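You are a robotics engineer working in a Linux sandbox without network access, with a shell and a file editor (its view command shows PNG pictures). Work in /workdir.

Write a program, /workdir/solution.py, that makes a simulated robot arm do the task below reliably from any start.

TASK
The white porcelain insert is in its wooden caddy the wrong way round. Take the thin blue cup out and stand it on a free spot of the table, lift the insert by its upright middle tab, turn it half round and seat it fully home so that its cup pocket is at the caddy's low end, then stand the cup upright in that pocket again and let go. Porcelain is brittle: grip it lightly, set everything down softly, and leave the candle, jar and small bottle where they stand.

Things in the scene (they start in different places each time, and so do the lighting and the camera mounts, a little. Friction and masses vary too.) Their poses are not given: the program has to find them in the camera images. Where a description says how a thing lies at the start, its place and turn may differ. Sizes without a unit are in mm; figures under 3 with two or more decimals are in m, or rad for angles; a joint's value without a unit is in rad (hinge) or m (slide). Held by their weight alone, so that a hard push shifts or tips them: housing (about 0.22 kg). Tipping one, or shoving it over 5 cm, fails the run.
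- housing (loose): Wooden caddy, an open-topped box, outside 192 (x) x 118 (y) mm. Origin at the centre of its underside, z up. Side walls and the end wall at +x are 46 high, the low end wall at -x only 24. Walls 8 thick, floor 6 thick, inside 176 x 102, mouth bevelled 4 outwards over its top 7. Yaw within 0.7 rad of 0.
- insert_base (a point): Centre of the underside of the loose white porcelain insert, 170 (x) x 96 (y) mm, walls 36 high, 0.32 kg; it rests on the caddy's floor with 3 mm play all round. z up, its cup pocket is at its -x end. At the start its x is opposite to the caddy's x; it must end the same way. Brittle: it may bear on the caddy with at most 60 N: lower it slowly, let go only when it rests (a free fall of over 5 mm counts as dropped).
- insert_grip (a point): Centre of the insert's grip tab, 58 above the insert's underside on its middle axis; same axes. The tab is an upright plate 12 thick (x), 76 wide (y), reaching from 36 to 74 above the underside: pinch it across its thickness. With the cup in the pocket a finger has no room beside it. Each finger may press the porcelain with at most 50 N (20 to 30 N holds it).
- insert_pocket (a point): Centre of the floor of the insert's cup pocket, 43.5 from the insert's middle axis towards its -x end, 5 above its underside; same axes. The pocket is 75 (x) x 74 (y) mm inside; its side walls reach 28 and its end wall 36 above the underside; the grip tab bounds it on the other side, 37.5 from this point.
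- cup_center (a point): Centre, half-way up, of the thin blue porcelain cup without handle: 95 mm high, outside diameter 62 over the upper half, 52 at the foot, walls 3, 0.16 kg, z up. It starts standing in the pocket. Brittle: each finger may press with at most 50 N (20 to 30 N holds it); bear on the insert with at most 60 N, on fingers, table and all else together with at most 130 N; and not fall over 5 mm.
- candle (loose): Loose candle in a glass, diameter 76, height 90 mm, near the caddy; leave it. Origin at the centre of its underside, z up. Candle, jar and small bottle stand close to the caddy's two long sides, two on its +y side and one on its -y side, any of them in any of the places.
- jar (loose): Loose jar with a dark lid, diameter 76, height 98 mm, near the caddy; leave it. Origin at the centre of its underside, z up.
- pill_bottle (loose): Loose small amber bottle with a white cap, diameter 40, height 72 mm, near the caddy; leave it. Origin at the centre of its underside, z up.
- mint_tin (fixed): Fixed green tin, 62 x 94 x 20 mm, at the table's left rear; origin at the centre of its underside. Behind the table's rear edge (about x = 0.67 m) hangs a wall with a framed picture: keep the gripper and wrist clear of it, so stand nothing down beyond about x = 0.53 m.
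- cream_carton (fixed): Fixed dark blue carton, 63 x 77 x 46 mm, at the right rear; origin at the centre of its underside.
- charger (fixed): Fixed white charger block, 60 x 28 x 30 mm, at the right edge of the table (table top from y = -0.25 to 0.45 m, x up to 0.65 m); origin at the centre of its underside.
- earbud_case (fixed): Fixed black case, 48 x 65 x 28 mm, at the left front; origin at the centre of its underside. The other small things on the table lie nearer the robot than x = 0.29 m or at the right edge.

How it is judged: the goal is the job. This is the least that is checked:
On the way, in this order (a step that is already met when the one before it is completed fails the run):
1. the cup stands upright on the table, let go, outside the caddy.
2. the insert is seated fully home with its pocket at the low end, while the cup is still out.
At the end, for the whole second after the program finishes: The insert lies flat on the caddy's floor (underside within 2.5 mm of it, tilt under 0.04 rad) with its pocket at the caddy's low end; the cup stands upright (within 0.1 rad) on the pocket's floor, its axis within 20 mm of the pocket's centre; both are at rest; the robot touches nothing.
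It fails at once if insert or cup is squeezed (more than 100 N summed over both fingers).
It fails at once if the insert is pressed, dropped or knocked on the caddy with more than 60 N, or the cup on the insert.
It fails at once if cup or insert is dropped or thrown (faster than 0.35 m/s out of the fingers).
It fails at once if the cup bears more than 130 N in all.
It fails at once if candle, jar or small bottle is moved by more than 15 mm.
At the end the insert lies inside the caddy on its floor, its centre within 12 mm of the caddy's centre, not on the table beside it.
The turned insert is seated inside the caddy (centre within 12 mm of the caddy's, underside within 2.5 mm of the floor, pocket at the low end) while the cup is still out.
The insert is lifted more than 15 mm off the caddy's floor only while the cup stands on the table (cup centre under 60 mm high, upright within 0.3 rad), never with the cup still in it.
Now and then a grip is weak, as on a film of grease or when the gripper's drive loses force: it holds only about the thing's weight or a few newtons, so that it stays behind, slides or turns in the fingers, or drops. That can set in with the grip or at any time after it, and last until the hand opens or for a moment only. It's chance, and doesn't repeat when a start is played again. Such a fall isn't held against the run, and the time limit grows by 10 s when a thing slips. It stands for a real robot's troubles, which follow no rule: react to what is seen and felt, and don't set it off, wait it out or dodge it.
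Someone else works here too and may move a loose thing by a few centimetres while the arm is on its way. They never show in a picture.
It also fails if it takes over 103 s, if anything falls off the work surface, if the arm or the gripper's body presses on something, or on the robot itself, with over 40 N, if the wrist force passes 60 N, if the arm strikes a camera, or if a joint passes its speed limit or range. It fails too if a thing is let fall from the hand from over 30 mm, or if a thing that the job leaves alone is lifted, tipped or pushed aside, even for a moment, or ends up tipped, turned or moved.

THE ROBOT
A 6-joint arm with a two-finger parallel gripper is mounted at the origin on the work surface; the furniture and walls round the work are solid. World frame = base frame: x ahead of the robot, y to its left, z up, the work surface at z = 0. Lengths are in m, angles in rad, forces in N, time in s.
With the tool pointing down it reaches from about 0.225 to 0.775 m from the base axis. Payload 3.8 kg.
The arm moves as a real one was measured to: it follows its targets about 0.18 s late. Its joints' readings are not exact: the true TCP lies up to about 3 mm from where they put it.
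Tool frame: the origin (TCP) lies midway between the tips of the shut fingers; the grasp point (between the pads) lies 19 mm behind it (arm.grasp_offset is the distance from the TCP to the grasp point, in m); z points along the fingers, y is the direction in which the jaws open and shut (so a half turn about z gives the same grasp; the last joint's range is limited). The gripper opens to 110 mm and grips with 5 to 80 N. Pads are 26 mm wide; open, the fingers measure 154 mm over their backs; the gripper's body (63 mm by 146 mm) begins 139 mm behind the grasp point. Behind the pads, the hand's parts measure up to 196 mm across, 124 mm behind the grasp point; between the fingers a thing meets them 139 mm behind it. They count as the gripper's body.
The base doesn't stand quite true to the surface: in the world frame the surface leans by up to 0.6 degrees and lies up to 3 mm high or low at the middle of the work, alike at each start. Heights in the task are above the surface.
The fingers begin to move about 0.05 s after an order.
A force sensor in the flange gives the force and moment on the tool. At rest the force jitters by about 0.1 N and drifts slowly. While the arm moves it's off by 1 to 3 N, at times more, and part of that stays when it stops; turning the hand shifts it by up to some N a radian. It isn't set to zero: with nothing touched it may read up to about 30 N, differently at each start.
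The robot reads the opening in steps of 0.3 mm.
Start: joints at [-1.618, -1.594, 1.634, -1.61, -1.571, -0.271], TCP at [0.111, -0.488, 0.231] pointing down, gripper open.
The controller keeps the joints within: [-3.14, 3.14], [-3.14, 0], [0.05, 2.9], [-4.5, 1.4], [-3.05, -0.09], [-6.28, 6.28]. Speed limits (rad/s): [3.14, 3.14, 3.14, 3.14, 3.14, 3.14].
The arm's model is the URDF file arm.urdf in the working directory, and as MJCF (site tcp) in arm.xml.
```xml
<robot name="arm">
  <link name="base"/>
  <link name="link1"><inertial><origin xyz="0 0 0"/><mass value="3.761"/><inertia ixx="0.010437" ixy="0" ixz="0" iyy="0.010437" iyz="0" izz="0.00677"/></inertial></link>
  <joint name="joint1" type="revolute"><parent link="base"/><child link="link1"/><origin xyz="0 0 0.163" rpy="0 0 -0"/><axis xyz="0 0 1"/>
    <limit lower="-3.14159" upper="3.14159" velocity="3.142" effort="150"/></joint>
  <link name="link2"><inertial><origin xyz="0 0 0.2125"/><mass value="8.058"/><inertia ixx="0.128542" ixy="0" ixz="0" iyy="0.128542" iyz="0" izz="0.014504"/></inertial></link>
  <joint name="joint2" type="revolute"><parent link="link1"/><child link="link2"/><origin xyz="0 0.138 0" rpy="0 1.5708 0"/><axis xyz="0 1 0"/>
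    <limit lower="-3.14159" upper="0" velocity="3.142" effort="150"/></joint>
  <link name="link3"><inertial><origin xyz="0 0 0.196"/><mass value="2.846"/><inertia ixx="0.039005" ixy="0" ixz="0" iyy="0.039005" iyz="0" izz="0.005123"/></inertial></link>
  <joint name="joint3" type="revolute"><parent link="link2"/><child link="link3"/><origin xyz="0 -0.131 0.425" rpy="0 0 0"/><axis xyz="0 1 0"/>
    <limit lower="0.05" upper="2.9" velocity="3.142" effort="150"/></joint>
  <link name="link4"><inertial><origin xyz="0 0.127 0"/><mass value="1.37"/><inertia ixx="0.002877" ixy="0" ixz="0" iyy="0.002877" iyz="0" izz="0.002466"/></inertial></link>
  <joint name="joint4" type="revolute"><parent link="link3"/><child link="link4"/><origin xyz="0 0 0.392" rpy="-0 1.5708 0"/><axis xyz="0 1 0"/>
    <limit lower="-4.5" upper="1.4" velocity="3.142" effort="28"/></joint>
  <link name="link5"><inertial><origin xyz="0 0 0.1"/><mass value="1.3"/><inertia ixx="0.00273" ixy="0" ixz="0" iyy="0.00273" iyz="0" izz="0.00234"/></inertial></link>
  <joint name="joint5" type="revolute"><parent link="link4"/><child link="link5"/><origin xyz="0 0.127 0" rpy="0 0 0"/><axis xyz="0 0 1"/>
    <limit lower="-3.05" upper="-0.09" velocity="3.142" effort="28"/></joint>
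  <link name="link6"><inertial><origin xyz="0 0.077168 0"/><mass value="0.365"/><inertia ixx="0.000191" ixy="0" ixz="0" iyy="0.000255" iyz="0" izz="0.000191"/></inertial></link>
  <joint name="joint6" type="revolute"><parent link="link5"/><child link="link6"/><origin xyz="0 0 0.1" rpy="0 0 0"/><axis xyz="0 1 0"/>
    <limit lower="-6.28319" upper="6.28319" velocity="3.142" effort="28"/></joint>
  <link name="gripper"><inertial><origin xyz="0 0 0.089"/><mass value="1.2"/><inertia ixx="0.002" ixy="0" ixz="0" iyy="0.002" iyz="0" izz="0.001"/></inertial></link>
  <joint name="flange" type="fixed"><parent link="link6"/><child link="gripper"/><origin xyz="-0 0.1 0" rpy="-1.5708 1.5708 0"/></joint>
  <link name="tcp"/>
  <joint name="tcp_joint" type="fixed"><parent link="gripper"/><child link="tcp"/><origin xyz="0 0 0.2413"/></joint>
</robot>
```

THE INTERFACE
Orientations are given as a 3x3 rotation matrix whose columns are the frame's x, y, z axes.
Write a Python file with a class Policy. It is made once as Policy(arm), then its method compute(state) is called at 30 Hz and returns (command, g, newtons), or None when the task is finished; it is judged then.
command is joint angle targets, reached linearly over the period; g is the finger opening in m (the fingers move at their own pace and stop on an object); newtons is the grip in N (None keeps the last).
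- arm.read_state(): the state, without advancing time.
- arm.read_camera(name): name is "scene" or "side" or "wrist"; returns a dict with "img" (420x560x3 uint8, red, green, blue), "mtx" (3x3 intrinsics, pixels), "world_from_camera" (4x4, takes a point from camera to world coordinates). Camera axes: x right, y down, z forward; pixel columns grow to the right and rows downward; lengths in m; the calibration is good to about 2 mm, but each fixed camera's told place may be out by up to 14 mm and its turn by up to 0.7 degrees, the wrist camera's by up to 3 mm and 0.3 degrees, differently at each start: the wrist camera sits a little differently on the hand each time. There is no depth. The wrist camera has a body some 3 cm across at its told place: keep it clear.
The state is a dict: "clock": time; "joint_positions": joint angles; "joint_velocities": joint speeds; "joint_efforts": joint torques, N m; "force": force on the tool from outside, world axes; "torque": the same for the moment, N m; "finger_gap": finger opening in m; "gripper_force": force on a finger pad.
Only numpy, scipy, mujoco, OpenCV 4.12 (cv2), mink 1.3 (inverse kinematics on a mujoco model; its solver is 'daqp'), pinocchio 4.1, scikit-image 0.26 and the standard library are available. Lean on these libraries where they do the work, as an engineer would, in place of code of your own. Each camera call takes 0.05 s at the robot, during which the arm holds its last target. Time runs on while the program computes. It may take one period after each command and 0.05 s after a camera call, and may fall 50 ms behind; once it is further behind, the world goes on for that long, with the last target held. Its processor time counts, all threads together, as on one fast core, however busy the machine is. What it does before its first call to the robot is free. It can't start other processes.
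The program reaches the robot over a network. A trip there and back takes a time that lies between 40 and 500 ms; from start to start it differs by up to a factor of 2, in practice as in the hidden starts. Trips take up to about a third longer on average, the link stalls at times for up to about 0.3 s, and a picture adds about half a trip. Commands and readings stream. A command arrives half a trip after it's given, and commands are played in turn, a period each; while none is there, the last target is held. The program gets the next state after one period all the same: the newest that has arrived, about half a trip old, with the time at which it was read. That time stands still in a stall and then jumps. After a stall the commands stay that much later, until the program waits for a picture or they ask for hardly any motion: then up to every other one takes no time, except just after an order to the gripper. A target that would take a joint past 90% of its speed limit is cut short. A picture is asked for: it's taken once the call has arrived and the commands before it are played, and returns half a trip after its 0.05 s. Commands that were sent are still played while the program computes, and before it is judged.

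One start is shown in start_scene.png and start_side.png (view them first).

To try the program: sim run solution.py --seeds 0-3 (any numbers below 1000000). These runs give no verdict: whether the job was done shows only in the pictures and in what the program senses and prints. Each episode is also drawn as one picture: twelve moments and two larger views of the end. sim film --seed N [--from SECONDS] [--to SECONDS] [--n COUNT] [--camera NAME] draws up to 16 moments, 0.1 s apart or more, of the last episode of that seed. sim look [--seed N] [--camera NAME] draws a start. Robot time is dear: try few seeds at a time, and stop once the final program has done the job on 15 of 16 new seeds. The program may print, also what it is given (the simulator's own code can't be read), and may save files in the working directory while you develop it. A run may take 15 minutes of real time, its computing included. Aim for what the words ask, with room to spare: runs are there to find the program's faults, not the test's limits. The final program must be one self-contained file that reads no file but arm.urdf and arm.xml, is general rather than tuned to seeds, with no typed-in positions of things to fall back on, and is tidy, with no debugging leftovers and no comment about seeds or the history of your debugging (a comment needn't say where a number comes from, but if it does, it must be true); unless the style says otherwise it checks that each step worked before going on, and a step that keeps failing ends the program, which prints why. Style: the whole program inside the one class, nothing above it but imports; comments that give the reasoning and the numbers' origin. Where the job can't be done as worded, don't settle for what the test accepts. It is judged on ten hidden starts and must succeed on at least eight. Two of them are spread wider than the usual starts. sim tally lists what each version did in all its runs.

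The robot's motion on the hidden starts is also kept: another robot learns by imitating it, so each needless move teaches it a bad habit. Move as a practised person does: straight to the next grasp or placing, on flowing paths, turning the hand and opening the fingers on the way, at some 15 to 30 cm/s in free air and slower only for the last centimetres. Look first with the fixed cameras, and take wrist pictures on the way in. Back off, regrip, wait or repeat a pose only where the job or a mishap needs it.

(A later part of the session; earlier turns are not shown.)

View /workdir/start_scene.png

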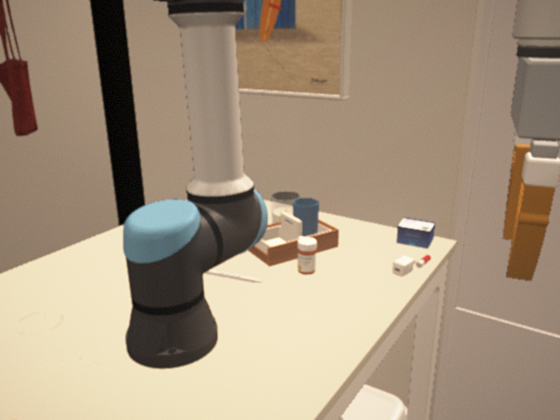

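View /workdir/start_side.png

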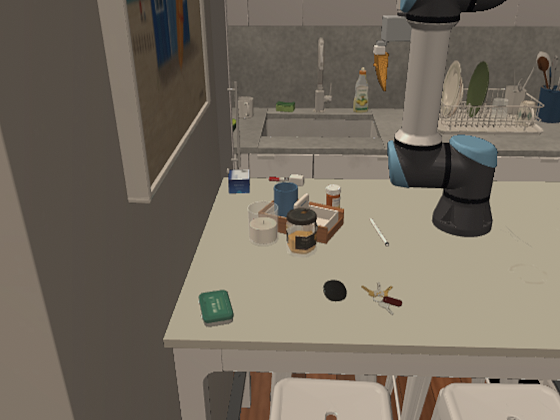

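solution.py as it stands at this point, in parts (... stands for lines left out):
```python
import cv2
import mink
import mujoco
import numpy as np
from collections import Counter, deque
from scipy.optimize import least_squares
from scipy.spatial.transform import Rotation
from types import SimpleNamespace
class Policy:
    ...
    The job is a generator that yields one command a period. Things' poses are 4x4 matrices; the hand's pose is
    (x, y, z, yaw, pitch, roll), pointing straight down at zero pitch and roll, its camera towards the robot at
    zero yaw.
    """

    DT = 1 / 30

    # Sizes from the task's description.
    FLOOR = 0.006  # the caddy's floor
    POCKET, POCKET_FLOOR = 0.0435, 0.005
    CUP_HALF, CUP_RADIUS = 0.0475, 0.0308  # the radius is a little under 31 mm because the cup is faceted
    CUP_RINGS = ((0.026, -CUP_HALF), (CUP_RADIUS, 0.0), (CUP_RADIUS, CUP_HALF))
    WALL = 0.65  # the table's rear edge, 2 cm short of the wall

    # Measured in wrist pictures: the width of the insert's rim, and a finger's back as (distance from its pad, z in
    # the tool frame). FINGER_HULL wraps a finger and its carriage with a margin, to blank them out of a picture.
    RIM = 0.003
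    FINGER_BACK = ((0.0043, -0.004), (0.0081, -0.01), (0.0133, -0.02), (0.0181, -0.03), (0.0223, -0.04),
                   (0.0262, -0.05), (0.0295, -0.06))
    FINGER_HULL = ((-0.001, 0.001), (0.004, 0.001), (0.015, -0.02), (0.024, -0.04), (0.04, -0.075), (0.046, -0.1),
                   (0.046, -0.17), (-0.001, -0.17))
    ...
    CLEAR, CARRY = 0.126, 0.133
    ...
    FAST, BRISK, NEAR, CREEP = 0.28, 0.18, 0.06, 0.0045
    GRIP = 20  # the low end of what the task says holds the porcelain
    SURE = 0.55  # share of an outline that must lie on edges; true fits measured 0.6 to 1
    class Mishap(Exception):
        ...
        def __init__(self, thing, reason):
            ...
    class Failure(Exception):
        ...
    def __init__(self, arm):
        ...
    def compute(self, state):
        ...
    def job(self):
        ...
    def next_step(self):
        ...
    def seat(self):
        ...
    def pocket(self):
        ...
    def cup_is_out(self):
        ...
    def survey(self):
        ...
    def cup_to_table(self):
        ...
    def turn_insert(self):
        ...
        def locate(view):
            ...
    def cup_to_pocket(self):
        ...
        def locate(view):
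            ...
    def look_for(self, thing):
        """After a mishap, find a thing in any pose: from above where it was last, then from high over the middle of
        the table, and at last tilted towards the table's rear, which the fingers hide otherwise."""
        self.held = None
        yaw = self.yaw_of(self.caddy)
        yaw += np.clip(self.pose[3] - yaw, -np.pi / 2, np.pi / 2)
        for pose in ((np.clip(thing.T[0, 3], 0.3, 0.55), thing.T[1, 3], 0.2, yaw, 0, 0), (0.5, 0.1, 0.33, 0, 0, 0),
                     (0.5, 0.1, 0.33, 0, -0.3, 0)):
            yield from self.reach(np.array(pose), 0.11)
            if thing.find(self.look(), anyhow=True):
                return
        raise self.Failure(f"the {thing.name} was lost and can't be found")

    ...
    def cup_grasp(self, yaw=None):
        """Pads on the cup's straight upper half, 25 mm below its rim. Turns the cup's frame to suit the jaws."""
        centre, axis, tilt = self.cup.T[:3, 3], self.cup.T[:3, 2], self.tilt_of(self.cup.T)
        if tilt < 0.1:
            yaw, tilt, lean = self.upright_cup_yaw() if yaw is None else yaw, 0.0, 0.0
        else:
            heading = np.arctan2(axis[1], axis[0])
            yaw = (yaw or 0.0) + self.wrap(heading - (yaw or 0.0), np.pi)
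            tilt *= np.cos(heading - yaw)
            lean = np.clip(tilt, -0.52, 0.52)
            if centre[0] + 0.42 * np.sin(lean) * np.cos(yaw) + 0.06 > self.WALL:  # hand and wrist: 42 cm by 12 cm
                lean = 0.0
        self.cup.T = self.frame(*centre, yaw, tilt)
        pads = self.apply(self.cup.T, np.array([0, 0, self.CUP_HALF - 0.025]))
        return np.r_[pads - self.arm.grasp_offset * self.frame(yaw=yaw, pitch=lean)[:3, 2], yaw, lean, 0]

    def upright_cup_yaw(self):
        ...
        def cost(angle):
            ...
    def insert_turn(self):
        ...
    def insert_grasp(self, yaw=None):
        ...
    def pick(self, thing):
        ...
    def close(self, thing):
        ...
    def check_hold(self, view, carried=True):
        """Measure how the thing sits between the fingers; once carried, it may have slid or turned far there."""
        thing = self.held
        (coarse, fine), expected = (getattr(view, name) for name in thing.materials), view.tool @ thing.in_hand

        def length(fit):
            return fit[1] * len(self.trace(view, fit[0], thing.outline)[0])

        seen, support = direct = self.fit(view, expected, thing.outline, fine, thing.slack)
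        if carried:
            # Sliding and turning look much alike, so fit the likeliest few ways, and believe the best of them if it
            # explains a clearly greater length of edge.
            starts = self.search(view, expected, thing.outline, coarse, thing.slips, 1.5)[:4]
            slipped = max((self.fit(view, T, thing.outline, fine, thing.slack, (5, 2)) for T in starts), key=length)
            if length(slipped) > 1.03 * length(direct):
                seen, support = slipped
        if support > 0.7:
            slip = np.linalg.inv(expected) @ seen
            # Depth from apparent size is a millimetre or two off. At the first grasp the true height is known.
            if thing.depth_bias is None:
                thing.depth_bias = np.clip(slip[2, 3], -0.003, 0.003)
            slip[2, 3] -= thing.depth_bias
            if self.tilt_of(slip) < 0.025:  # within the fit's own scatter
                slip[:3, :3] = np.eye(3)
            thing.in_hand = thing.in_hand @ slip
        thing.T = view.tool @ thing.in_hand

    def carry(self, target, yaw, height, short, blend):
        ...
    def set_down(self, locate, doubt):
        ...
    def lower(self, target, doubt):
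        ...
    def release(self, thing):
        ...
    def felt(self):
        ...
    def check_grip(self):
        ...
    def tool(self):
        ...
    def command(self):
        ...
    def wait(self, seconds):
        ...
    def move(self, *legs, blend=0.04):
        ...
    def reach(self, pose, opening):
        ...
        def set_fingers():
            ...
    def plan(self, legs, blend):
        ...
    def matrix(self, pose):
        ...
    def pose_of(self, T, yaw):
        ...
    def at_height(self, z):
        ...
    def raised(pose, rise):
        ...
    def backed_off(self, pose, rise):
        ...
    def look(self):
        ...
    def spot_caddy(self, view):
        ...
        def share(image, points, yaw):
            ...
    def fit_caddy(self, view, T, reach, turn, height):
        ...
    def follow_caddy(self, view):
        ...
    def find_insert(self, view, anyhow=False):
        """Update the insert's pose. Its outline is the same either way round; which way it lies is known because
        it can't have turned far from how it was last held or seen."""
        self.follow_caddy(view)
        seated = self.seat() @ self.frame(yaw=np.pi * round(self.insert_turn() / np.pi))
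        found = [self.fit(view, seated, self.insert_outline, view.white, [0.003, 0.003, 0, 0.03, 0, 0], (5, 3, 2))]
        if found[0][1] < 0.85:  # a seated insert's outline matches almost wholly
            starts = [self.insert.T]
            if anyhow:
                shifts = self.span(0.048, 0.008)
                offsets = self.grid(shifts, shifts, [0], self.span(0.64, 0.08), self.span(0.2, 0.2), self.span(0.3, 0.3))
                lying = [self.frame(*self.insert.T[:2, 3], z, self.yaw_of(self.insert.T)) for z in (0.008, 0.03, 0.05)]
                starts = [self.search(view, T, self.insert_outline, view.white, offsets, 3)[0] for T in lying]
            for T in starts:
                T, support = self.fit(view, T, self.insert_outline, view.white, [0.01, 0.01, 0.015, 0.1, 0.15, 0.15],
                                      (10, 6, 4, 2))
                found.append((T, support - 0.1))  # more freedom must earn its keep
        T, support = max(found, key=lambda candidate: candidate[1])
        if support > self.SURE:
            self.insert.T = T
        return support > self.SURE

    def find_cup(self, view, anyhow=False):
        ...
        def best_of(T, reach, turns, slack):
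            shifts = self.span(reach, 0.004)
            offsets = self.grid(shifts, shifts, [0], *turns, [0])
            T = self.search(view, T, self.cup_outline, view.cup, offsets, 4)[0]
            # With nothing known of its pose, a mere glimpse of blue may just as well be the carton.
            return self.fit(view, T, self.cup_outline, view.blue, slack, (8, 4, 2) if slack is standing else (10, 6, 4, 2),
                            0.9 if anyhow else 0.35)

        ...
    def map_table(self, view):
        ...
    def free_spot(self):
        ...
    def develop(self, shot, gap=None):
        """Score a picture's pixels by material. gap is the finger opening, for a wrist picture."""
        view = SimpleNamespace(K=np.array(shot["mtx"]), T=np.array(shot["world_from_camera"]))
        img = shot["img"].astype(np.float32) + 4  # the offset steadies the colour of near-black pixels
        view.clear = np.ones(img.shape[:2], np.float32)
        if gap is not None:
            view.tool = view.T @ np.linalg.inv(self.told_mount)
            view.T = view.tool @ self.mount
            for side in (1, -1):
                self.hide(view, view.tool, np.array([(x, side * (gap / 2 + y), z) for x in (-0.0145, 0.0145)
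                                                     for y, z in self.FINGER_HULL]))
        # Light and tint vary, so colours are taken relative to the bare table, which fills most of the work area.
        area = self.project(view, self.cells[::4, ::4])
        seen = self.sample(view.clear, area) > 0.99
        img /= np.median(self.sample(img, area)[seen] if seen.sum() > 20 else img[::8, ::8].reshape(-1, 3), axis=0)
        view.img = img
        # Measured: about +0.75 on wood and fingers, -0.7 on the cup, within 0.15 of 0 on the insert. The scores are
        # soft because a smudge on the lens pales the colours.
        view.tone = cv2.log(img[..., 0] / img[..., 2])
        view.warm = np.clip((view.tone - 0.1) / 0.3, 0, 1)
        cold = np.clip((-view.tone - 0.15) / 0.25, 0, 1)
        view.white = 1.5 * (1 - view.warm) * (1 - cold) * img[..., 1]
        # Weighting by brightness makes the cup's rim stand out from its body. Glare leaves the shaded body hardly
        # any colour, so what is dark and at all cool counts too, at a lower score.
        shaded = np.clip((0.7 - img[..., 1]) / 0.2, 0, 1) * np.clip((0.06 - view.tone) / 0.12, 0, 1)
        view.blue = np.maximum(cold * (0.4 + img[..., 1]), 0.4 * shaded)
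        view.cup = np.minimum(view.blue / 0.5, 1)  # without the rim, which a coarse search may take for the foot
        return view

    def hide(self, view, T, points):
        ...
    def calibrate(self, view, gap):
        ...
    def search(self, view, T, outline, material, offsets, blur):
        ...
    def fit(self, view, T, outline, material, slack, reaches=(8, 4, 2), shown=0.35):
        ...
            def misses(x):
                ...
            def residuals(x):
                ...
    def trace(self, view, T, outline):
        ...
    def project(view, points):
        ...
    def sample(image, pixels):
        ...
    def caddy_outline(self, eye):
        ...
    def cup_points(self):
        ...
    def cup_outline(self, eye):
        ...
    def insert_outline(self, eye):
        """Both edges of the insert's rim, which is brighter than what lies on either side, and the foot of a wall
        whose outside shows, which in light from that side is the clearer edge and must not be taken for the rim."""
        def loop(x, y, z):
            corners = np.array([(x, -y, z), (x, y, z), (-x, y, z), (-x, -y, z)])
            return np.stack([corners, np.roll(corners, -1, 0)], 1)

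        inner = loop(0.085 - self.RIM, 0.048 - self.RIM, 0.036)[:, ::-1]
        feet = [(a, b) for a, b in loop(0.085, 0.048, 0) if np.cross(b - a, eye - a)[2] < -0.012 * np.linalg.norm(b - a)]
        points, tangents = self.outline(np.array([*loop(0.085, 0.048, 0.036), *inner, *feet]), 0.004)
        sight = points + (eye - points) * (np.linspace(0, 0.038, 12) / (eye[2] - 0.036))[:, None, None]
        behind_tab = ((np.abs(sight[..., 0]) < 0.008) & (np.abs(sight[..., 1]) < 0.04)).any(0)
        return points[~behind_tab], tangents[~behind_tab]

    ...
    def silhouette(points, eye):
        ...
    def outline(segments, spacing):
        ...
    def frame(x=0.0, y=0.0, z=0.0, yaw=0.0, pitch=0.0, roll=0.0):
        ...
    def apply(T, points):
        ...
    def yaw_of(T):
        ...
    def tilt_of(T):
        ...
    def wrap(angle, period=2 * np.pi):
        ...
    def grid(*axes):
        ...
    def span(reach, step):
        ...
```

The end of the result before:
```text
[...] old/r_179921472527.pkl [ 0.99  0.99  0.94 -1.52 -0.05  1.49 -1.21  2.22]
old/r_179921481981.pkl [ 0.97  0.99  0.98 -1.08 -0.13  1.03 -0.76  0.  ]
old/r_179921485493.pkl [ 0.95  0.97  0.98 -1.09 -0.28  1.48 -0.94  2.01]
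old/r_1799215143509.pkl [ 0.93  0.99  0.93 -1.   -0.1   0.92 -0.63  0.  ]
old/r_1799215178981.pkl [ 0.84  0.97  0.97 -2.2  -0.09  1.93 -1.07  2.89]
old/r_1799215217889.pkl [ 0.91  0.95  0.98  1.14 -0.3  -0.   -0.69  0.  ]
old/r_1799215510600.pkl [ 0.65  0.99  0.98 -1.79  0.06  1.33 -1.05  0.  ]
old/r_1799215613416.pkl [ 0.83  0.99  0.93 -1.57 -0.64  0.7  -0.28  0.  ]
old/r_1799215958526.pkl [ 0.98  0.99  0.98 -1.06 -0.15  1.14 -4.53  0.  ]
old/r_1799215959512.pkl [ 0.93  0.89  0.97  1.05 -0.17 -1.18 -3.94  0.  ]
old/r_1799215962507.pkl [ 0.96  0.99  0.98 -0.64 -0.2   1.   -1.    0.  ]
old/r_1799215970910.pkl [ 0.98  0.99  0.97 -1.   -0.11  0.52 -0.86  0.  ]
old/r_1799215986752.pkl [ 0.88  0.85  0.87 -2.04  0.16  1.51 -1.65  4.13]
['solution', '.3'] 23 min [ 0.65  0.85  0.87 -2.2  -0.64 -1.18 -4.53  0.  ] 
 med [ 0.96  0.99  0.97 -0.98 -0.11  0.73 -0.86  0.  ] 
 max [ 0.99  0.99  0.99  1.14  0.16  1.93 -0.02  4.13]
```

```bash
cd /workdir; python - <<'E'
s=open('solution.py').read()
def rep(a,b):
    global s
    assert s.count(a)==1,a
    s=s.replace(a,b)
a=s.index('        """Both edges of the insert'); b=s.index("        sight = points")
s=s[:a]+'''        """Both edges of the insert's rim, which is brighter than what lies on either side. The inner edge keeps a
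        side-lit wall's foot from being taken for the rim."""
        def loop(x, y):
            corners = np.array([(x, -y, 0.036), (x, y, 0.036), (-x, y, 0.036), (-x, -y, 0.036)])
            return np.stack([corners, np.roll(corners, -1, 0)], 1)

        inner = loop(0.085 - self.RIM, 0.048 - self.RIM)[:, ::-1]
        points, tangents = self.outline(np.vstack([loop(0.085, 0.048), inner]), 0.004)
'''+s[b:]
open('va.py','w').write(s)
rep("direct = self.fit(view, expected, thing.outline, fine, thing.slack)","direct = self.fit(view, expected, thing.outline, fine, thing.slack, (5, 3, 2))")
open('vb.py','w').write(s)
rep("1.5 * (1 - view.warm)","2 * (1 - view.warm)")
rep("[0.003, 0.003, 0, 0.03, 0, 0], (5, 3, 2))]","[0.003, 0.003, 0, 0.03, 0, 0], (3, 2, 2))]")
rep("seated = self.seat() @ self.frame(yaw=np.pi * round(self.insert_turn() / np.pi))\n","""seated = self.seat() @ self.frame(yaw=np.pi * round(self.insert_turn() / np.pi))
        play = self.span(0.004, 0.001)
        offsets = self.grid(play, play, [0], self.span(0.03, 0.015), [0], [0])
        seated = self.search(view, seated, self.insert_outline, view.white, offsets, 1)[0]
""")
open('vc.py','w').write(s)
E
python replay2.py va 0 >o1 & python replay2.py vb 0 > o2 & python replay2.py vc .3 > o4 & python replay2.py vc 0 > o3; wait; cat o1 o2 o3 o4
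```

```text
old/r_1799215613416.pkl [ 0.87  0.99  0.98 -1.47 -0.07 -0.08 -0.2   0.  ]
old/r_1799215986752.pkl [ 0.92  0.86  0.81  0.13  0.56 -2.33 -0.81  0.  ]
['va', '0'] 23 min [ 0.87  0.86  0.81 -1.47 -0.24 -2.33 -4.33  0.  ] 
 med [ 0.98  0.99  0.98 -0.09 -0.12 -0.12 -0.67  0.  ] 
 max [ 0.99  0.99  1.    0.99  0.56  0.46 -0.2   0.  ]
old/r_1799215217889.pkl [ 0.89  0.98  1.    1.08 -0.12  0.38 -0.75  0.  ]
old/r_1799215613416.pkl [ 0.87  0.99  0.98 -1.47 -0.07 -0.08 -0.2   0.  ]
old/r_1799215986752.pkl [ 0.92  0.94  0.81  0.02  0.56 -2.23 -0.81  0.  ]
['vb', '0'] 23 min [ 0.87  0.94  0.81 -1.47 -0.24 -2.23 -4.34  0.  ] 
 med [ 0.98  0.99  0.99 -0.1  -0.12 -0.14 -0.66  0.  ] 
 max [ 0.99  0.99  1.    1.08  0.56  0.38 -0.2   0.  ]
old/r_1799215217889.pkl [ 0.91  0.98  1.    1.05 -0.12  0.39 -0.74  0.  ]
old/r_1799215613416.pkl [ 0.89  0.99  0.98 -1.48 -0.06 -0.08 -0.2   0.  ]
old/r_1799215986752.pkl [ 0.92  0.94  0.82 -0.    0.58 -2.22 -0.81  0.  ]
['vc', '0'] 23 min [ 0.89  0.94  0.82 -1.48 -0.24 -2.22 -4.34  0.  ] 
 med [ 0.99  0.99  0.99 -0.1  -0.12 -0.13 -0.66  0.  ] 
 max [ 0.99  0.99  1.    1.05  0.58  0.39 -0.2   0.  ]
old/r_1799215217889.pkl [ 0.89  0.98  1.    1.01 -0.12  0.44 -0.79  0.  ]
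old/r_1799215510600.pkl [ 0.67  0.99  0.98 -0.66  0.02 -0.13 -0.76  0.  ]
old/r_1799215613416.pkl [ 0.87  0.99  0.98 -1.47 -0.07 -0.08 -0.2   0.  ]
old/r_1799215986752.pkl [ 0.92  0.94  0.81  0.01  0.58 -2.24 -0.8   0.  ]
['vc', '.3'] 23 min [ 0.67  0.94  0.81 -1.47 -0.25 -2.24 -4.34  0.  ] 
 med [ 0.98  0.99  0.98 -0.08 -0.12 -0.13 -0.67  0.  ] 
 max [ 0.99  0.99  1.    1.01  0.58  0.44 -0.2   0.  ]
```

```bash
cd /workdir; python - <<'E'
s=open('vb.py').read()
def rep(a,b):
    global s
    assert s.count(a)==1,a
    s=s.replace(a,b)
rep("found[0][1] < 0.85","found[0][1] < 0.8")
rep("    WALL = 0.65  # the table's rear edge, 2 cm short of the wall\n","    WALL = 0.63  # the picture's frame stands about 35 mm proud of the wall at x = 0.67, judged from the side camera\n")
rep("    # Sizes from the task's description.\n","    # Sizes from the task's description, unless noted.\n")
rep('''            yaw, tilt, lean = self.upright_cup_yaw() if yaw is None else yaw, 0.0, 0.0
''','''            yaw, tilt = self.upright_cup_yaw() if yaw is None else yaw, 0.0
            # Far back, lean away from the wall: the hand reaches 6 cm beyond the cup, some 25 cm above it.
            lean = -np.clip((centre[0] + 0.06 - self.WALL) / 0.25, 0, 0.16)
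''')
rep("np.clip(thing.T[0, 3], 0.3, 0.55)","np.clip(thing.T[0, 3], 0.3, self.WALL - 0.11)")
rep("        view.white = 1.5 * (1 - view.warm) * (1 - cold) * img[..., 1]\n","        view.white = 1.5 * (1 - view.warm) * (1 - cold) * img[..., 1]  # scaled up, as its edges are only shading\n")
rep('''            if centre[0] + 0.42 * np.sin(lean) * np.cos(yaw) + 0.06 > self.WALL:  # hand and wrist: 42 cm by 12 cm
                lean = 0.0
''','''            toward_wall = 0.42 * np.sin(lean) * np.cos(yaw)  # hand and wrist are about 42 cm long
            if toward_wall > 0 and centre[0] + toward_wall + 0.06 > self.WALL:
                lean = 0.0
''')
rep('''            heading = np.arctan2(axis[1], axis[0])
''','''            # Toppled: jaws level and across the cup, the hand leaning towards its mouth by up to 30 degrees.
            heading = np.arctan2(axis[1], axis[0])
''')
rep('''            # Depth from apparent size is a millimetre or two off. At the first grasp the true height is known.
            if thing.depth_bias is None:
                thing.depth_bias = np.clip(slip[2, 3], -0.003, 0.003)
''','''            # Depth from apparent size is a millimetre or two off. At the first grasp the true height is known.
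            if thing.depth_bias is None:
                thing.depth_bias = 0.0 if carried else np.clip(slip[2, 3], -0.003, 0.003)
''')
rep('''            return self.fit(view, T, self.cup_outline, view.blue, slack, (8, 4, 2) if slack is standing else (10, 6, 4, 2),
                            0.9 if anyhow else 0.35)
''','''            reaches, shown = (8, 4, 2) if slack is standing else (10, 6, 4, 2), 0.9 if anyhow else 0.35
            return self.fit(view, T, self.cup_outline, view.blue, slack, reaches, shown)
''')
open('solution.py','w').write(s)
E
awk 'length>122{print FILENAME": "FNR": "length}' solution.py; sed -n 1,400p solution.py
```

```text
solution.py: 203: 127
import cv2
import mink
import mujoco
import numpy as np
from collections import Counter, deque
from scipy.optimize import least_squares
from scipy.spatial.transform import Rotation
from types import SimpleNamespace


class Policy:
    """Stand the cup on the table, turn the insert half round in its caddy, and stand the cup back in its pocket.

    A fixed camera gives the caddy's rough place. Everything finer comes from laying the things' known outlines on
    the edges in wrist pictures, taken on the way in to each grasp and each placing. Every set-down ends on touch.
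    The job is a generator that yields one command a period. Things' poses are 4x4 matrices; the hand's pose is
    (x, y, z, yaw, pitch, roll), pointing straight down at zero pitch and roll, its camera towards the robot at
    zero yaw.
    """

    DT = 1 / 30

    # Sizes from the task's description, unless noted.
    FLOOR = 0.006  # the caddy's floor
    POCKET, POCKET_FLOOR = 0.0435, 0.005
    CUP_HALF, CUP_RADIUS = 0.0475, 0.0308  # the radius is a little under 31 mm because the cup is faceted
    CUP_RINGS = ((0.026, -CUP_HALF), (CUP_RADIUS, 0.0), (CUP_RADIUS, CUP_HALF))
    WALL = 0.63  # the picture's frame stands about 35 mm proud of the wall at x = 0.67, judged from the side camera

    # Measured in wrist pictures: the width of the insert's rim, and a finger's back as (distance from its pad, z in
    # the tool frame). FINGER_HULL wraps a finger and its carriage with a margin, to blank them out of a picture.
    RIM = 0.003
    FINGER_BACK = ((0.0043, -0.004), (0.0081, -0.01), (0.0133, -0.02), (0.0181, -0.03), (0.0223, -0.04),
                   (0.0262, -0.05), (0.0295, -0.06))
    FINGER_HULL = ((-0.001, 0.001), (0.004, 0.001), (0.015, -0.02), (0.024, -0.04), (0.04, -0.075), (0.046, -0.1),
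                   (0.046, -0.17), (-0.001, -0.17))

    # The empty fingertips travel 2 cm above the tallest thing (the cup in its pocket, 106 mm). A carried thing's
    # underside travels 35 mm above the jar (98 mm), about as far as it can slide in the fingers and still be held.
    CLEAR, CARRY = 0.126, 0.133
    # Speeds in m/s. A touch is felt some 0.4 s after it was commanded and pressing on adds about 11 N per mm (both
    # measured), so creeping keeps a set-down near 20 N.
    FAST, BRISK, NEAR, CREEP = 0.28, 0.18, 0.06, 0.0045
    GRIP = 20  # the low end of what the task says holds the porcelain
    SURE = 0.55  # share of an outline that must lie on edges; true fits measured 0.6 to 1

    class Mishap(Exception):
        """A thing is not where it was thought to be: look for it and go on from there."""

        def __init__(self, thing, reason):
            super().__init__(f"the {thing.name} {reason}")
            self.thing = thing

    class Failure(Exception):
        """The job can't go on."""

    def __init__(self, arm):
        cv2.setNumThreads(1)
        self.arm = arm
        model = mujoco.MjModel.from_xml_path("arm.xml")
        self.commanded, self.measured = mink.Configuration(model), mink.Configuration(model)
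        self.task = mink.FrameTask("tcp", "site", position_cost=1.0, orientation_cost=0.3)
        self.limits = [mink.ConfigurationLimit(model)]
        self.opening, self.held, self.calibrated = 0.11, None, False
        self.history = deque(maxlen=15)
        # materials: the picture's layers for a coarse search and a fine fit. width: the gap that the fingers read on
        # the thing (measured; the pads give a little). opening: the gap to approach with. slack, slips: how it can
        # shift between the pads, in its own frame, in which the jaws close along the cup's y and the insert's x.
        self.cup = SimpleNamespace(
            name="cup", outline=self.cup_outline, grasp_pose=self.cup_grasp, find=self.find_cup, depth_bias=None,
            materials=("cup", "blue"), width=0.0595, opening=0.082, slack=[0.005, 0.001, 0.01, 0, 0.05, 0],
            slips=self.grid(self.span(0.02, 0.002), [0], self.span(0.042, 0.003), [0], self.span(0.48, 0.08), [0]))
        self.insert = SimpleNamespace(
            name="insert", outline=self.insert_outline, grasp_pose=self.insert_grasp, find=self.find_insert,
            depth_bias=None, materials=("white", "white"), width=0.0115, opening=0.04,
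            slack=[0.001, 0.005, 0.01, 0.005, 0, 0.05],
            slips=self.grid([0], self.span(0.002, 0.002), self.span(0.036, 0.002), [0], [0], self.span(0.3, 0.03)))
        self.insert.slips[:, 1] += 0.056 * self.insert.slips[:, 5]  # it swings about the pads, 56 mm up
        # The table in 5 mm cells, and which of them have been seen bare.
        self.cells = self.grid(0.2 + 0.005 * np.arange(90), -0.25 + 0.005 * np.arange(140), [0]).reshape(90, 140, 3)
        self.bare = np.zeros((90, 140), bool)
        self.commands = self.job()

    def compute(self, state):
        self.state = state
        self.history.append(state)
        return next(self.commands, None)

    # ------------------------------------------------------------------ the job

    def job(self):
        try:
            yield from self.survey()
            tries = Counter()
            while step := self.next_step():
                tries[step] += 1
                if tries[step] > 4:
                    raise self.Failure(f"{step.__name__} keeps failing")
                try:
                    yield from step()
                except self.Mishap as mishap:
                    print(f"{self.state['clock']:.1f} s: {mishap}")
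                    yield from self.look_for(mishap.thing)
        except self.Failure as failure:
            print(f"Stopped at {self.state['clock']:.1f} s: {failure}")

    def next_step(self):
        """Choose from how things are known to lie, so that a step is repeated or skipped as a mishap left them."""
        insert = np.linalg.inv(self.seat()) @ self.insert.T
        cup = np.linalg.inv(self.pocket()) @ self.cup.T
        upright = self.tilt_of(self.cup.T) < 0.1
        home = (np.linalg.norm(insert[:2, 3]) < 0.008 and insert[2, 3] < 0.0025 and self.tilt_of(insert) < 0.04
                and abs(self.yaw_of(insert)) < 0.1)
        if not upright or not (home or self.cup_is_out()):
            return self.cup_to_table
        if not home:
            return self.turn_insert
        if np.linalg.norm(cup[:2, 3]) > 0.015 or cup[2, 3] > 0.006:
            return self.cup_to_pocket
        return None

    def seat(self):
        return self.caddy @ self.frame(z=self.FLOOR)

    def pocket(self):
        return self.insert.T @ self.frame(-self.POCKET, 0, self.POCKET_FLOOR + self.CUP_HALF)

    def cup_is_out(self):
        x, y, z = self.apply(np.linalg.inv(self.caddy), self.cup.T[:3, 3])
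        return (abs(x) > 0.11 or abs(y) > 0.075) and z < self.CUP_HALF + 0.008

    def survey(self):
        """Find the caddy roughly from afar, then exactly in a wide wrist picture on the way to the cup."""
        self.commanded.update(self.state["joint_positions"])
        self.pose = self.pose_of(self.tool(), 0)
        self.told_mount = np.linalg.inv(self.tool()) @ self.arm.read_camera("wrist")["world_from_camera"]
        self.mount = self.told_mount
        # The side camera comes first: at the start the arm stands between the scene camera and the caddy.
        for camera in ("side", "scene"):
            view = self.develop(self.arm.read_camera(camera))
            self.map_table(view)
            x, y, yaw = self.spot_caddy(view)
            yield from self.move((np.array([min(x, 0.55) + 0.01, y - 0.06, 0.22, yaw / 2, 0, 0]), 0.3))
            view = self.look()
            self.map_table(view)
            # This fit also sets the table's height, which the task leaves open by some millimetres.
            caddy, support = self.fit_caddy(view, self.frame(x, y), 0.09, 0.84, 0.004)
            if support > self.SURE:
                self.caddy = caddy
                self.insert.T = self.seat() @ self.frame(yaw=np.pi)
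                self.cup.T = self.pocket()
                return
        raise self.Failure("the caddy was not found")

    def cup_to_table(self):
        yield from self.pick(self.cup)
        spot, level = self.free_spot(), self.caddy[2, 3]
        # A toppled cup is held askew, so standing it up leans the hand: lean it sideways, away from the caddy.
        lean = self.pose_of(np.linalg.inv(self.cup.in_hand), 0)[4]
        yaw = self.pose[3] if abs(lean) < 0.25 else np.sign(lean * (spot[1] - self.caddy[1, 3])) * np.pi / 2
        target = self.frame(*spot, level + self.CUP_HALF, yaw)
        if abs(lean) > 1.15:  # the wrist would near the table: first lay the cup where it can be held at a slant
            yaw = -yaw
            target = self.frame(*spot, level + self.CUP_RADIUS, yaw, -np.sign(lean) * np.pi / 2)
        yield from self.carry(target, yaw, self.CARRY + self.CUP_HALF, 0.045, 0.05)
        yield from self.set_down(lambda view: target, 0.003)  # the table's lean of 0.6 degrees is 2 mm at the spot

    def turn_insert(self):
        yield from self.pick(self.insert)
        yaw = self.pose[3] - self.insert_turn()
        # The corners are cut only slightly, as the turning insert sweeps over its neighbours. It stops to look
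        # 3 cm above the caddy's walls, where the nearer of them still shows beside it.
        yield from self.carry(self.seat(), yaw, self.CARRY, 0.07, 0.02)

        def locate(view):
            self.hide(view, self.insert.T, self.grid([-0.086, 0.086], [-0.049, 0.049], [0, 0.036]))
            return self.seat() if self.follow_caddy(view) else None

        yield from self.set_down(locate, 0.0015)

    def cup_to_pocket(self):
        yield from self.pick(self.cup)
        yaw = self.yaw_of(self.caddy)  # jaws across the caddy, since no finger fits between cup and tab

        def locate(view):
            self.hide(view, self.cup.T, self.cup_points())
            return self.frame(*self.pocket()[:3, 3], yaw) if self.follow_caddy(view) else None

        # It stops to look 2 cm above the tab, so it can still follow a caddy that has been moved.
        yield from self.carry(self.frame(*self.pocket()[:3, 3], yaw), yaw, self.CARRY + self.CUP_HALF, 0.09, 0.05)
        yield from self.set_down(locate, 0.002)
        yield from self.move((self.at_height(self.CLEAR + 0.02), self.BRISK))
        view = self.look()
        if not self.find_cup(view):
            raise self.Mishap(self.cup, "is not seen in the pocket")

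    def look_for(self, thing):
        """After a mishap, find a thing in any pose: from above where it was last, then from high over the middle of
        the table, and at last tilted towards the table's rear, which the fingers hide otherwise."""
        self.held = None
        yaw = self.yaw_of(self.caddy)
        yaw += np.clip(self.pose[3] - yaw, -np.pi / 2, np.pi / 2)
        for pose in ((np.clip(thing.T[0, 3], 0.3, self.WALL - 0.11), thing.T[1, 3], 0.2, yaw, 0, 0), (0.5, 0.1, 0.33, 0, 0, 0),
                     (0.5, 0.1, 0.33, 0, -0.3, 0)):
            yield from self.reach(np.array(pose), 0.11)
            if thing.find(self.look(), anyhow=True):
                return
        raise self.Failure(f"the {thing.name} was lost and can't be found")

    # ------------------------------------------------------------------ grasping and placing

    def cup_grasp(self, yaw=None):
        """Pads on the cup's straight upper half, 25 mm below its rim. Turns the cup's frame to suit the jaws."""
        centre, axis, tilt = self.cup.T[:3, 3], self.cup.T[:3, 2], self.tilt_of(self.cup.T)
        if tilt < 0.1:
            yaw, tilt = self.upright_cup_yaw() if yaw is None else yaw, 0.0
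            # Far back, lean away from the wall: the hand reaches 6 cm beyond the cup, some 25 cm above it.
            lean = -np.clip((centre[0] + 0.06 - self.WALL) / 0.25, 0, 0.16)
        else:
            # Toppled: jaws level and across the cup, the hand leaning towards its mouth by up to 30 degrees.
            heading = np.arctan2(axis[1], axis[0])
            yaw = (yaw or 0.0) + self.wrap(heading - (yaw or 0.0), np.pi)
            tilt *= np.cos(heading - yaw)
            lean = np.clip(tilt, -0.52, 0.52)
            toward_wall = 0.42 * np.sin(lean) * np.cos(yaw)  # hand and wrist are about 42 cm long
            if toward_wall > 0 and centre[0] + toward_wall + 0.06 > self.WALL:
                lean = 0.0
        self.cup.T = self.frame(*centre, yaw, tilt)
        pads = self.apply(self.cup.T, np.array([0, 0, self.CUP_HALF - 0.025]))
        return np.r_[pads - self.arm.grasp_offset * self.frame(yaw=yaw, pitch=lean)[:3, 2], yaw, lean, 0]

    def upright_cup_yaw(self):
        yaw = self.yaw_of(self.caddy)
        if not self.cup_is_out():
            # Jaws across the caddy. Up to 0.3 rad off that, they clear the tab and keep the wide hand off the wall.
            return yaw - np.clip(yaw, -0.3, 0.3)
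        # On the table: most of the way to the turn needed next, unless something stands where a finger would go.
        wanted = yaw + np.clip(self.pose[3] - yaw, -0.5, 0.5)
        fingers = self.grid(self.span(0.015, 0.005), [-0.065, -0.055, -0.045, 0.045, 0.055, 0.065], [0])

        def cost(angle):
            under = self.apply(self.frame(*self.cup.T[:3, 3], angle), fingers)
            i, j = np.clip(np.int32(np.round((under - self.cells[0, 0])[:, :2] / 0.005)), 0, (89, 139)).T
            return abs(angle - wanted) - 10 * self.bare[i, j].mean()

        return min(np.clip(wanted + self.span(1.6, 0.2), -np.pi / 2, np.pi / 2), key=cost)

    def insert_turn(self):
        """How far the insert is turned from home; a half turn always counts as positive."""
        return self.wrap(self.yaw_of(self.insert.T) - self.yaw_of(self.caddy) - 0.5) + 0.5

    def insert_grasp(self, yaw=None):
        """Fingertips at the foot of the tab, the hand turned so that its camera will swing by on the robot's side."""
        if yaw is None:
            yaw = self.yaw_of(self.caddy) + self.insert_turn() - np.copysign(np.pi / 2, self.insert_turn())
        across = np.copysign(np.pi / 2, self.wrap(yaw - self.yaw_of(self.insert.T)))
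        return self.pose_of(self.insert.T @ self.matrix((0, 0, 0.037, across, 0, 0)), yaw)

    def pick(self, thing):
        pose = thing.grasp_pose()
        for _ in range(3):
            yield from self.reach(self.backed_off(pose, max(0.068, self.CLEAR - pose[2])), thing.opening)
            if not thing.find(self.look()):
                raise self.Mishap(thing, "is not where it was")
            expected, pose = pose, thing.grasp_pose(pose[3])
            if np.linalg.norm(pose[:3] - expected[:3]) < 0.015:  # else it was moved and a finger hid part of it
                break
        # Line up in the first 18 mm, which is above the thing.
        start, height = self.pose, self.pose[2] - pose[2]
        for command in self.move((self.backed_off(pose, height - 0.018), self.BRISK),
                                 (self.backed_off(pose, 0.012), self.BRISK), (pose, self.NEAR), blend=0.012):
            yield command
            if np.linalg.norm(self.felt()) > 10:
                self.pose = self.pose_of(self.tool(), pose[3])
                yield from self.move((start, self.BRISK))
                raise self.Mishap(thing, "was not reached: the fingers met something")
        yield from self.close(thing)

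    def close(self, thing):
        # Closing softly also gives the lagging arm time to arrive; the picture fills the wait for the grip's report.
        for self.opening in np.linspace(self.opening, thing.width, 9):
            yield self.command()
        self.opening = 0.0
        yield from self.wait(0.1)
        view = self.look()
        for _ in range(15):  # readings come late when the link stalls
            if self.state["gripper_force"] > 1:
                break
            yield self.command()
        if abs(self.state["finger_gap"] - thing.width) > 0.005:
            yield from self.release(thing)
            raise self.Mishap(thing, "is not between the fingers")
        self.held = thing
        thing.in_hand = np.linalg.inv(self.matrix(self.pose)) @ thing.T
        self.check_hold(view, carried=False)

    def check_hold(self, view, carried=True):
        """Measure how the thing sits between the fingers; once carried, it may have slid or turned far there."""
        thing = self.held
        (coarse, fine), expected = (getattr(view, name) for name in thing.materials), view.tool @ thing.in_hand

        def length(fit):
            return fit[1] * len(self.trace(view, fit[0], thing.outline)[0])

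        seen, support = direct = self.fit(view, expected, thing.outline, fine, thing.slack, (5, 3, 2))
        if carried:
            # Sliding and turning look much alike, so fit the likeliest few ways, and believe the best of them if it
            # explains a clearly greater length of edge.
            starts = self.search(view, expected, thing.outline, coarse, thing.slips, 1.5)[:4]
            slipped = max((self.fit(view, T, thing.outline, fine, thing.slack, (5, 2)) for T in starts), key=length)
            if length(slipped) > 1.03 * length(direct):
                seen, support = slipped
        if support > 0.7:
            slip = np.linalg.inv(expected) @ seen
            # Depth from apparent size is a millimetre or two off. At the first grasp the true height is known.
            if thing.depth_bias is None:
                thing.depth_bias = 0.0 if carried else np.clip(slip[2, 3], -0.003, 0.003)
            slip[2, 3] -= thing.depth_bias
            if self.tilt_of(slip) < 0.025:  # within the fit's own scatter
                slip[:3, :3] = np.eye(3)
            thing.in_hand = thing.in_hand @ slip
        thing.T = view.tool @ thing.in_hand

    def carry(self, target, yaw, height, short, blend):
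        """Lift the held thing to a height, take it over the target and bring it down to short of it, in one move."""
        thing = self.held
        for _ in range(3):
            source, start = thing.T, self.pose
            goal = self.pose_of(target @ np.linalg.inv(thing.in_hand), yaw)
            over = self.raised(goal, height - target[2, 3])
            for command in self.move((self.raised(start, height - source[2, 3]), self.FAST), (over, 0.24),
                                     (self.raised(goal, short), self.FAST), blend=blend):
                yield command
                # While it is still above where it stood, a failing grip is best met by putting it back. Later the
                # nearest safe place is the target.
                weak = all(state["gripper_force"] < 0.75 * self.GRIP for state in list(self.history)[-2:])
                if weak and np.linalg.norm((self.pose - start) * (1, 1, 0, 0.1, 0.1, 0.1)) < 0.004:
                    break
            else:
                return
            print(f"{self.state['clock']:.1f} s: weak grip on the {thing.name}, gripping again")
            yield from self.wait(0.15)
            yield from self.set_down(lambda view: source, 0.002)
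            yield from self.move((start, self.NEAR))
            thing.T = source
            yield from self.close(thing)
        raise self.Failure(f"the grip on the {thing.name} stays weak")

    def set_down(self, locate, doubt):
        """Lower the held thing onto the pose that locate(view) gives, its height in doubt by so much, and let go
        once it rests."""
        thing = self.held
        for _ in range(3):
            start, view = self.pose, self.look()
            self.check_hold(view)
            target = locate(view)
            if target is None:  # the target has been moved out of sight below the thing, which hides less from higher up
                yield from self.move((self.raised(start, 0.15), self.FAST))
                view = self.look()
                self.check_hold(view)
                if (target := locate(view)) is None:
                    raise self.Failure(f"the place for the {thing.name} can't be seen")
                goal = self.pose_of(target @ np.linalg.inv(thing.in_hand), start[3])
                yield from self.move(*[(self.raised(goal, start[2] + rise - goal[2]), self.FAST) for rise in (0.08, 0)])
                continue
            if thing.T[2, 3] < target[2, 3] + 0.0015:  # it has stayed on its support, or slid down onto it
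                break
            touched = yield from self.lower(target, doubt)
            thing.T = self.matrix(self.pose) @ thing.in_hand
            if touched and thing.T[2, 3] < target[2, 3] + doubt + 0.001:
                break
            # The touch came early or not at all. Either the thing slid in the fingers and does rest, or it snagged.
            yield from self.wait(0.15)
            self.check_hold(self.look())
            if abs(thing.T[2, 3] - target[2, 3]) < doubt + 0.001:
                break
            print(f"{self.state['clock']:.1f} s: the {thing.name} did not come to rest, trying again")
            yield from self.move((start, self.BRISK))
        else:
            raise self.Failure(f"the {thing.name} does not come to rest")
        yield from self.release(thing)

    def lower(self, target, doubt):
        """Line up, descend, and creep through the doubtful last millimetres. Returns whether it touched."""
        goal = self.pose_of(target @ np.linalg.inv(self.held.in_hand), self.pose[3])
        height = self.pose[2] - goal[2]
        stages = [(height - 0.012, self.BRISK)] if height > doubt + 0.025 else []
        stages += [(doubt + 0.012, 0.12), (doubt + 0.001, 0.04), (doubt, 0.015), (-doubt - 0.005, self.CREEP)]
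        legs = [(self.raised(goal, rise), speed) for rise, speed in stages if rise < height or rise < 0]
        for command in self.move(*legs, blend=0.006):
            yield command
            z = self.tool()[2, 3]
            if self.felt()[2] > (3.5 if z < goal[2] + doubt + 0.001 else 7):  # the sensor errs by 3 N at speed
                self.pose = self.at_height(z)  # take back what was commanded beyond the touch
                return True
        return False

    def release(self, thing):
        self.held, self.opening = None, thing.opening
        for _ in range(45):
```

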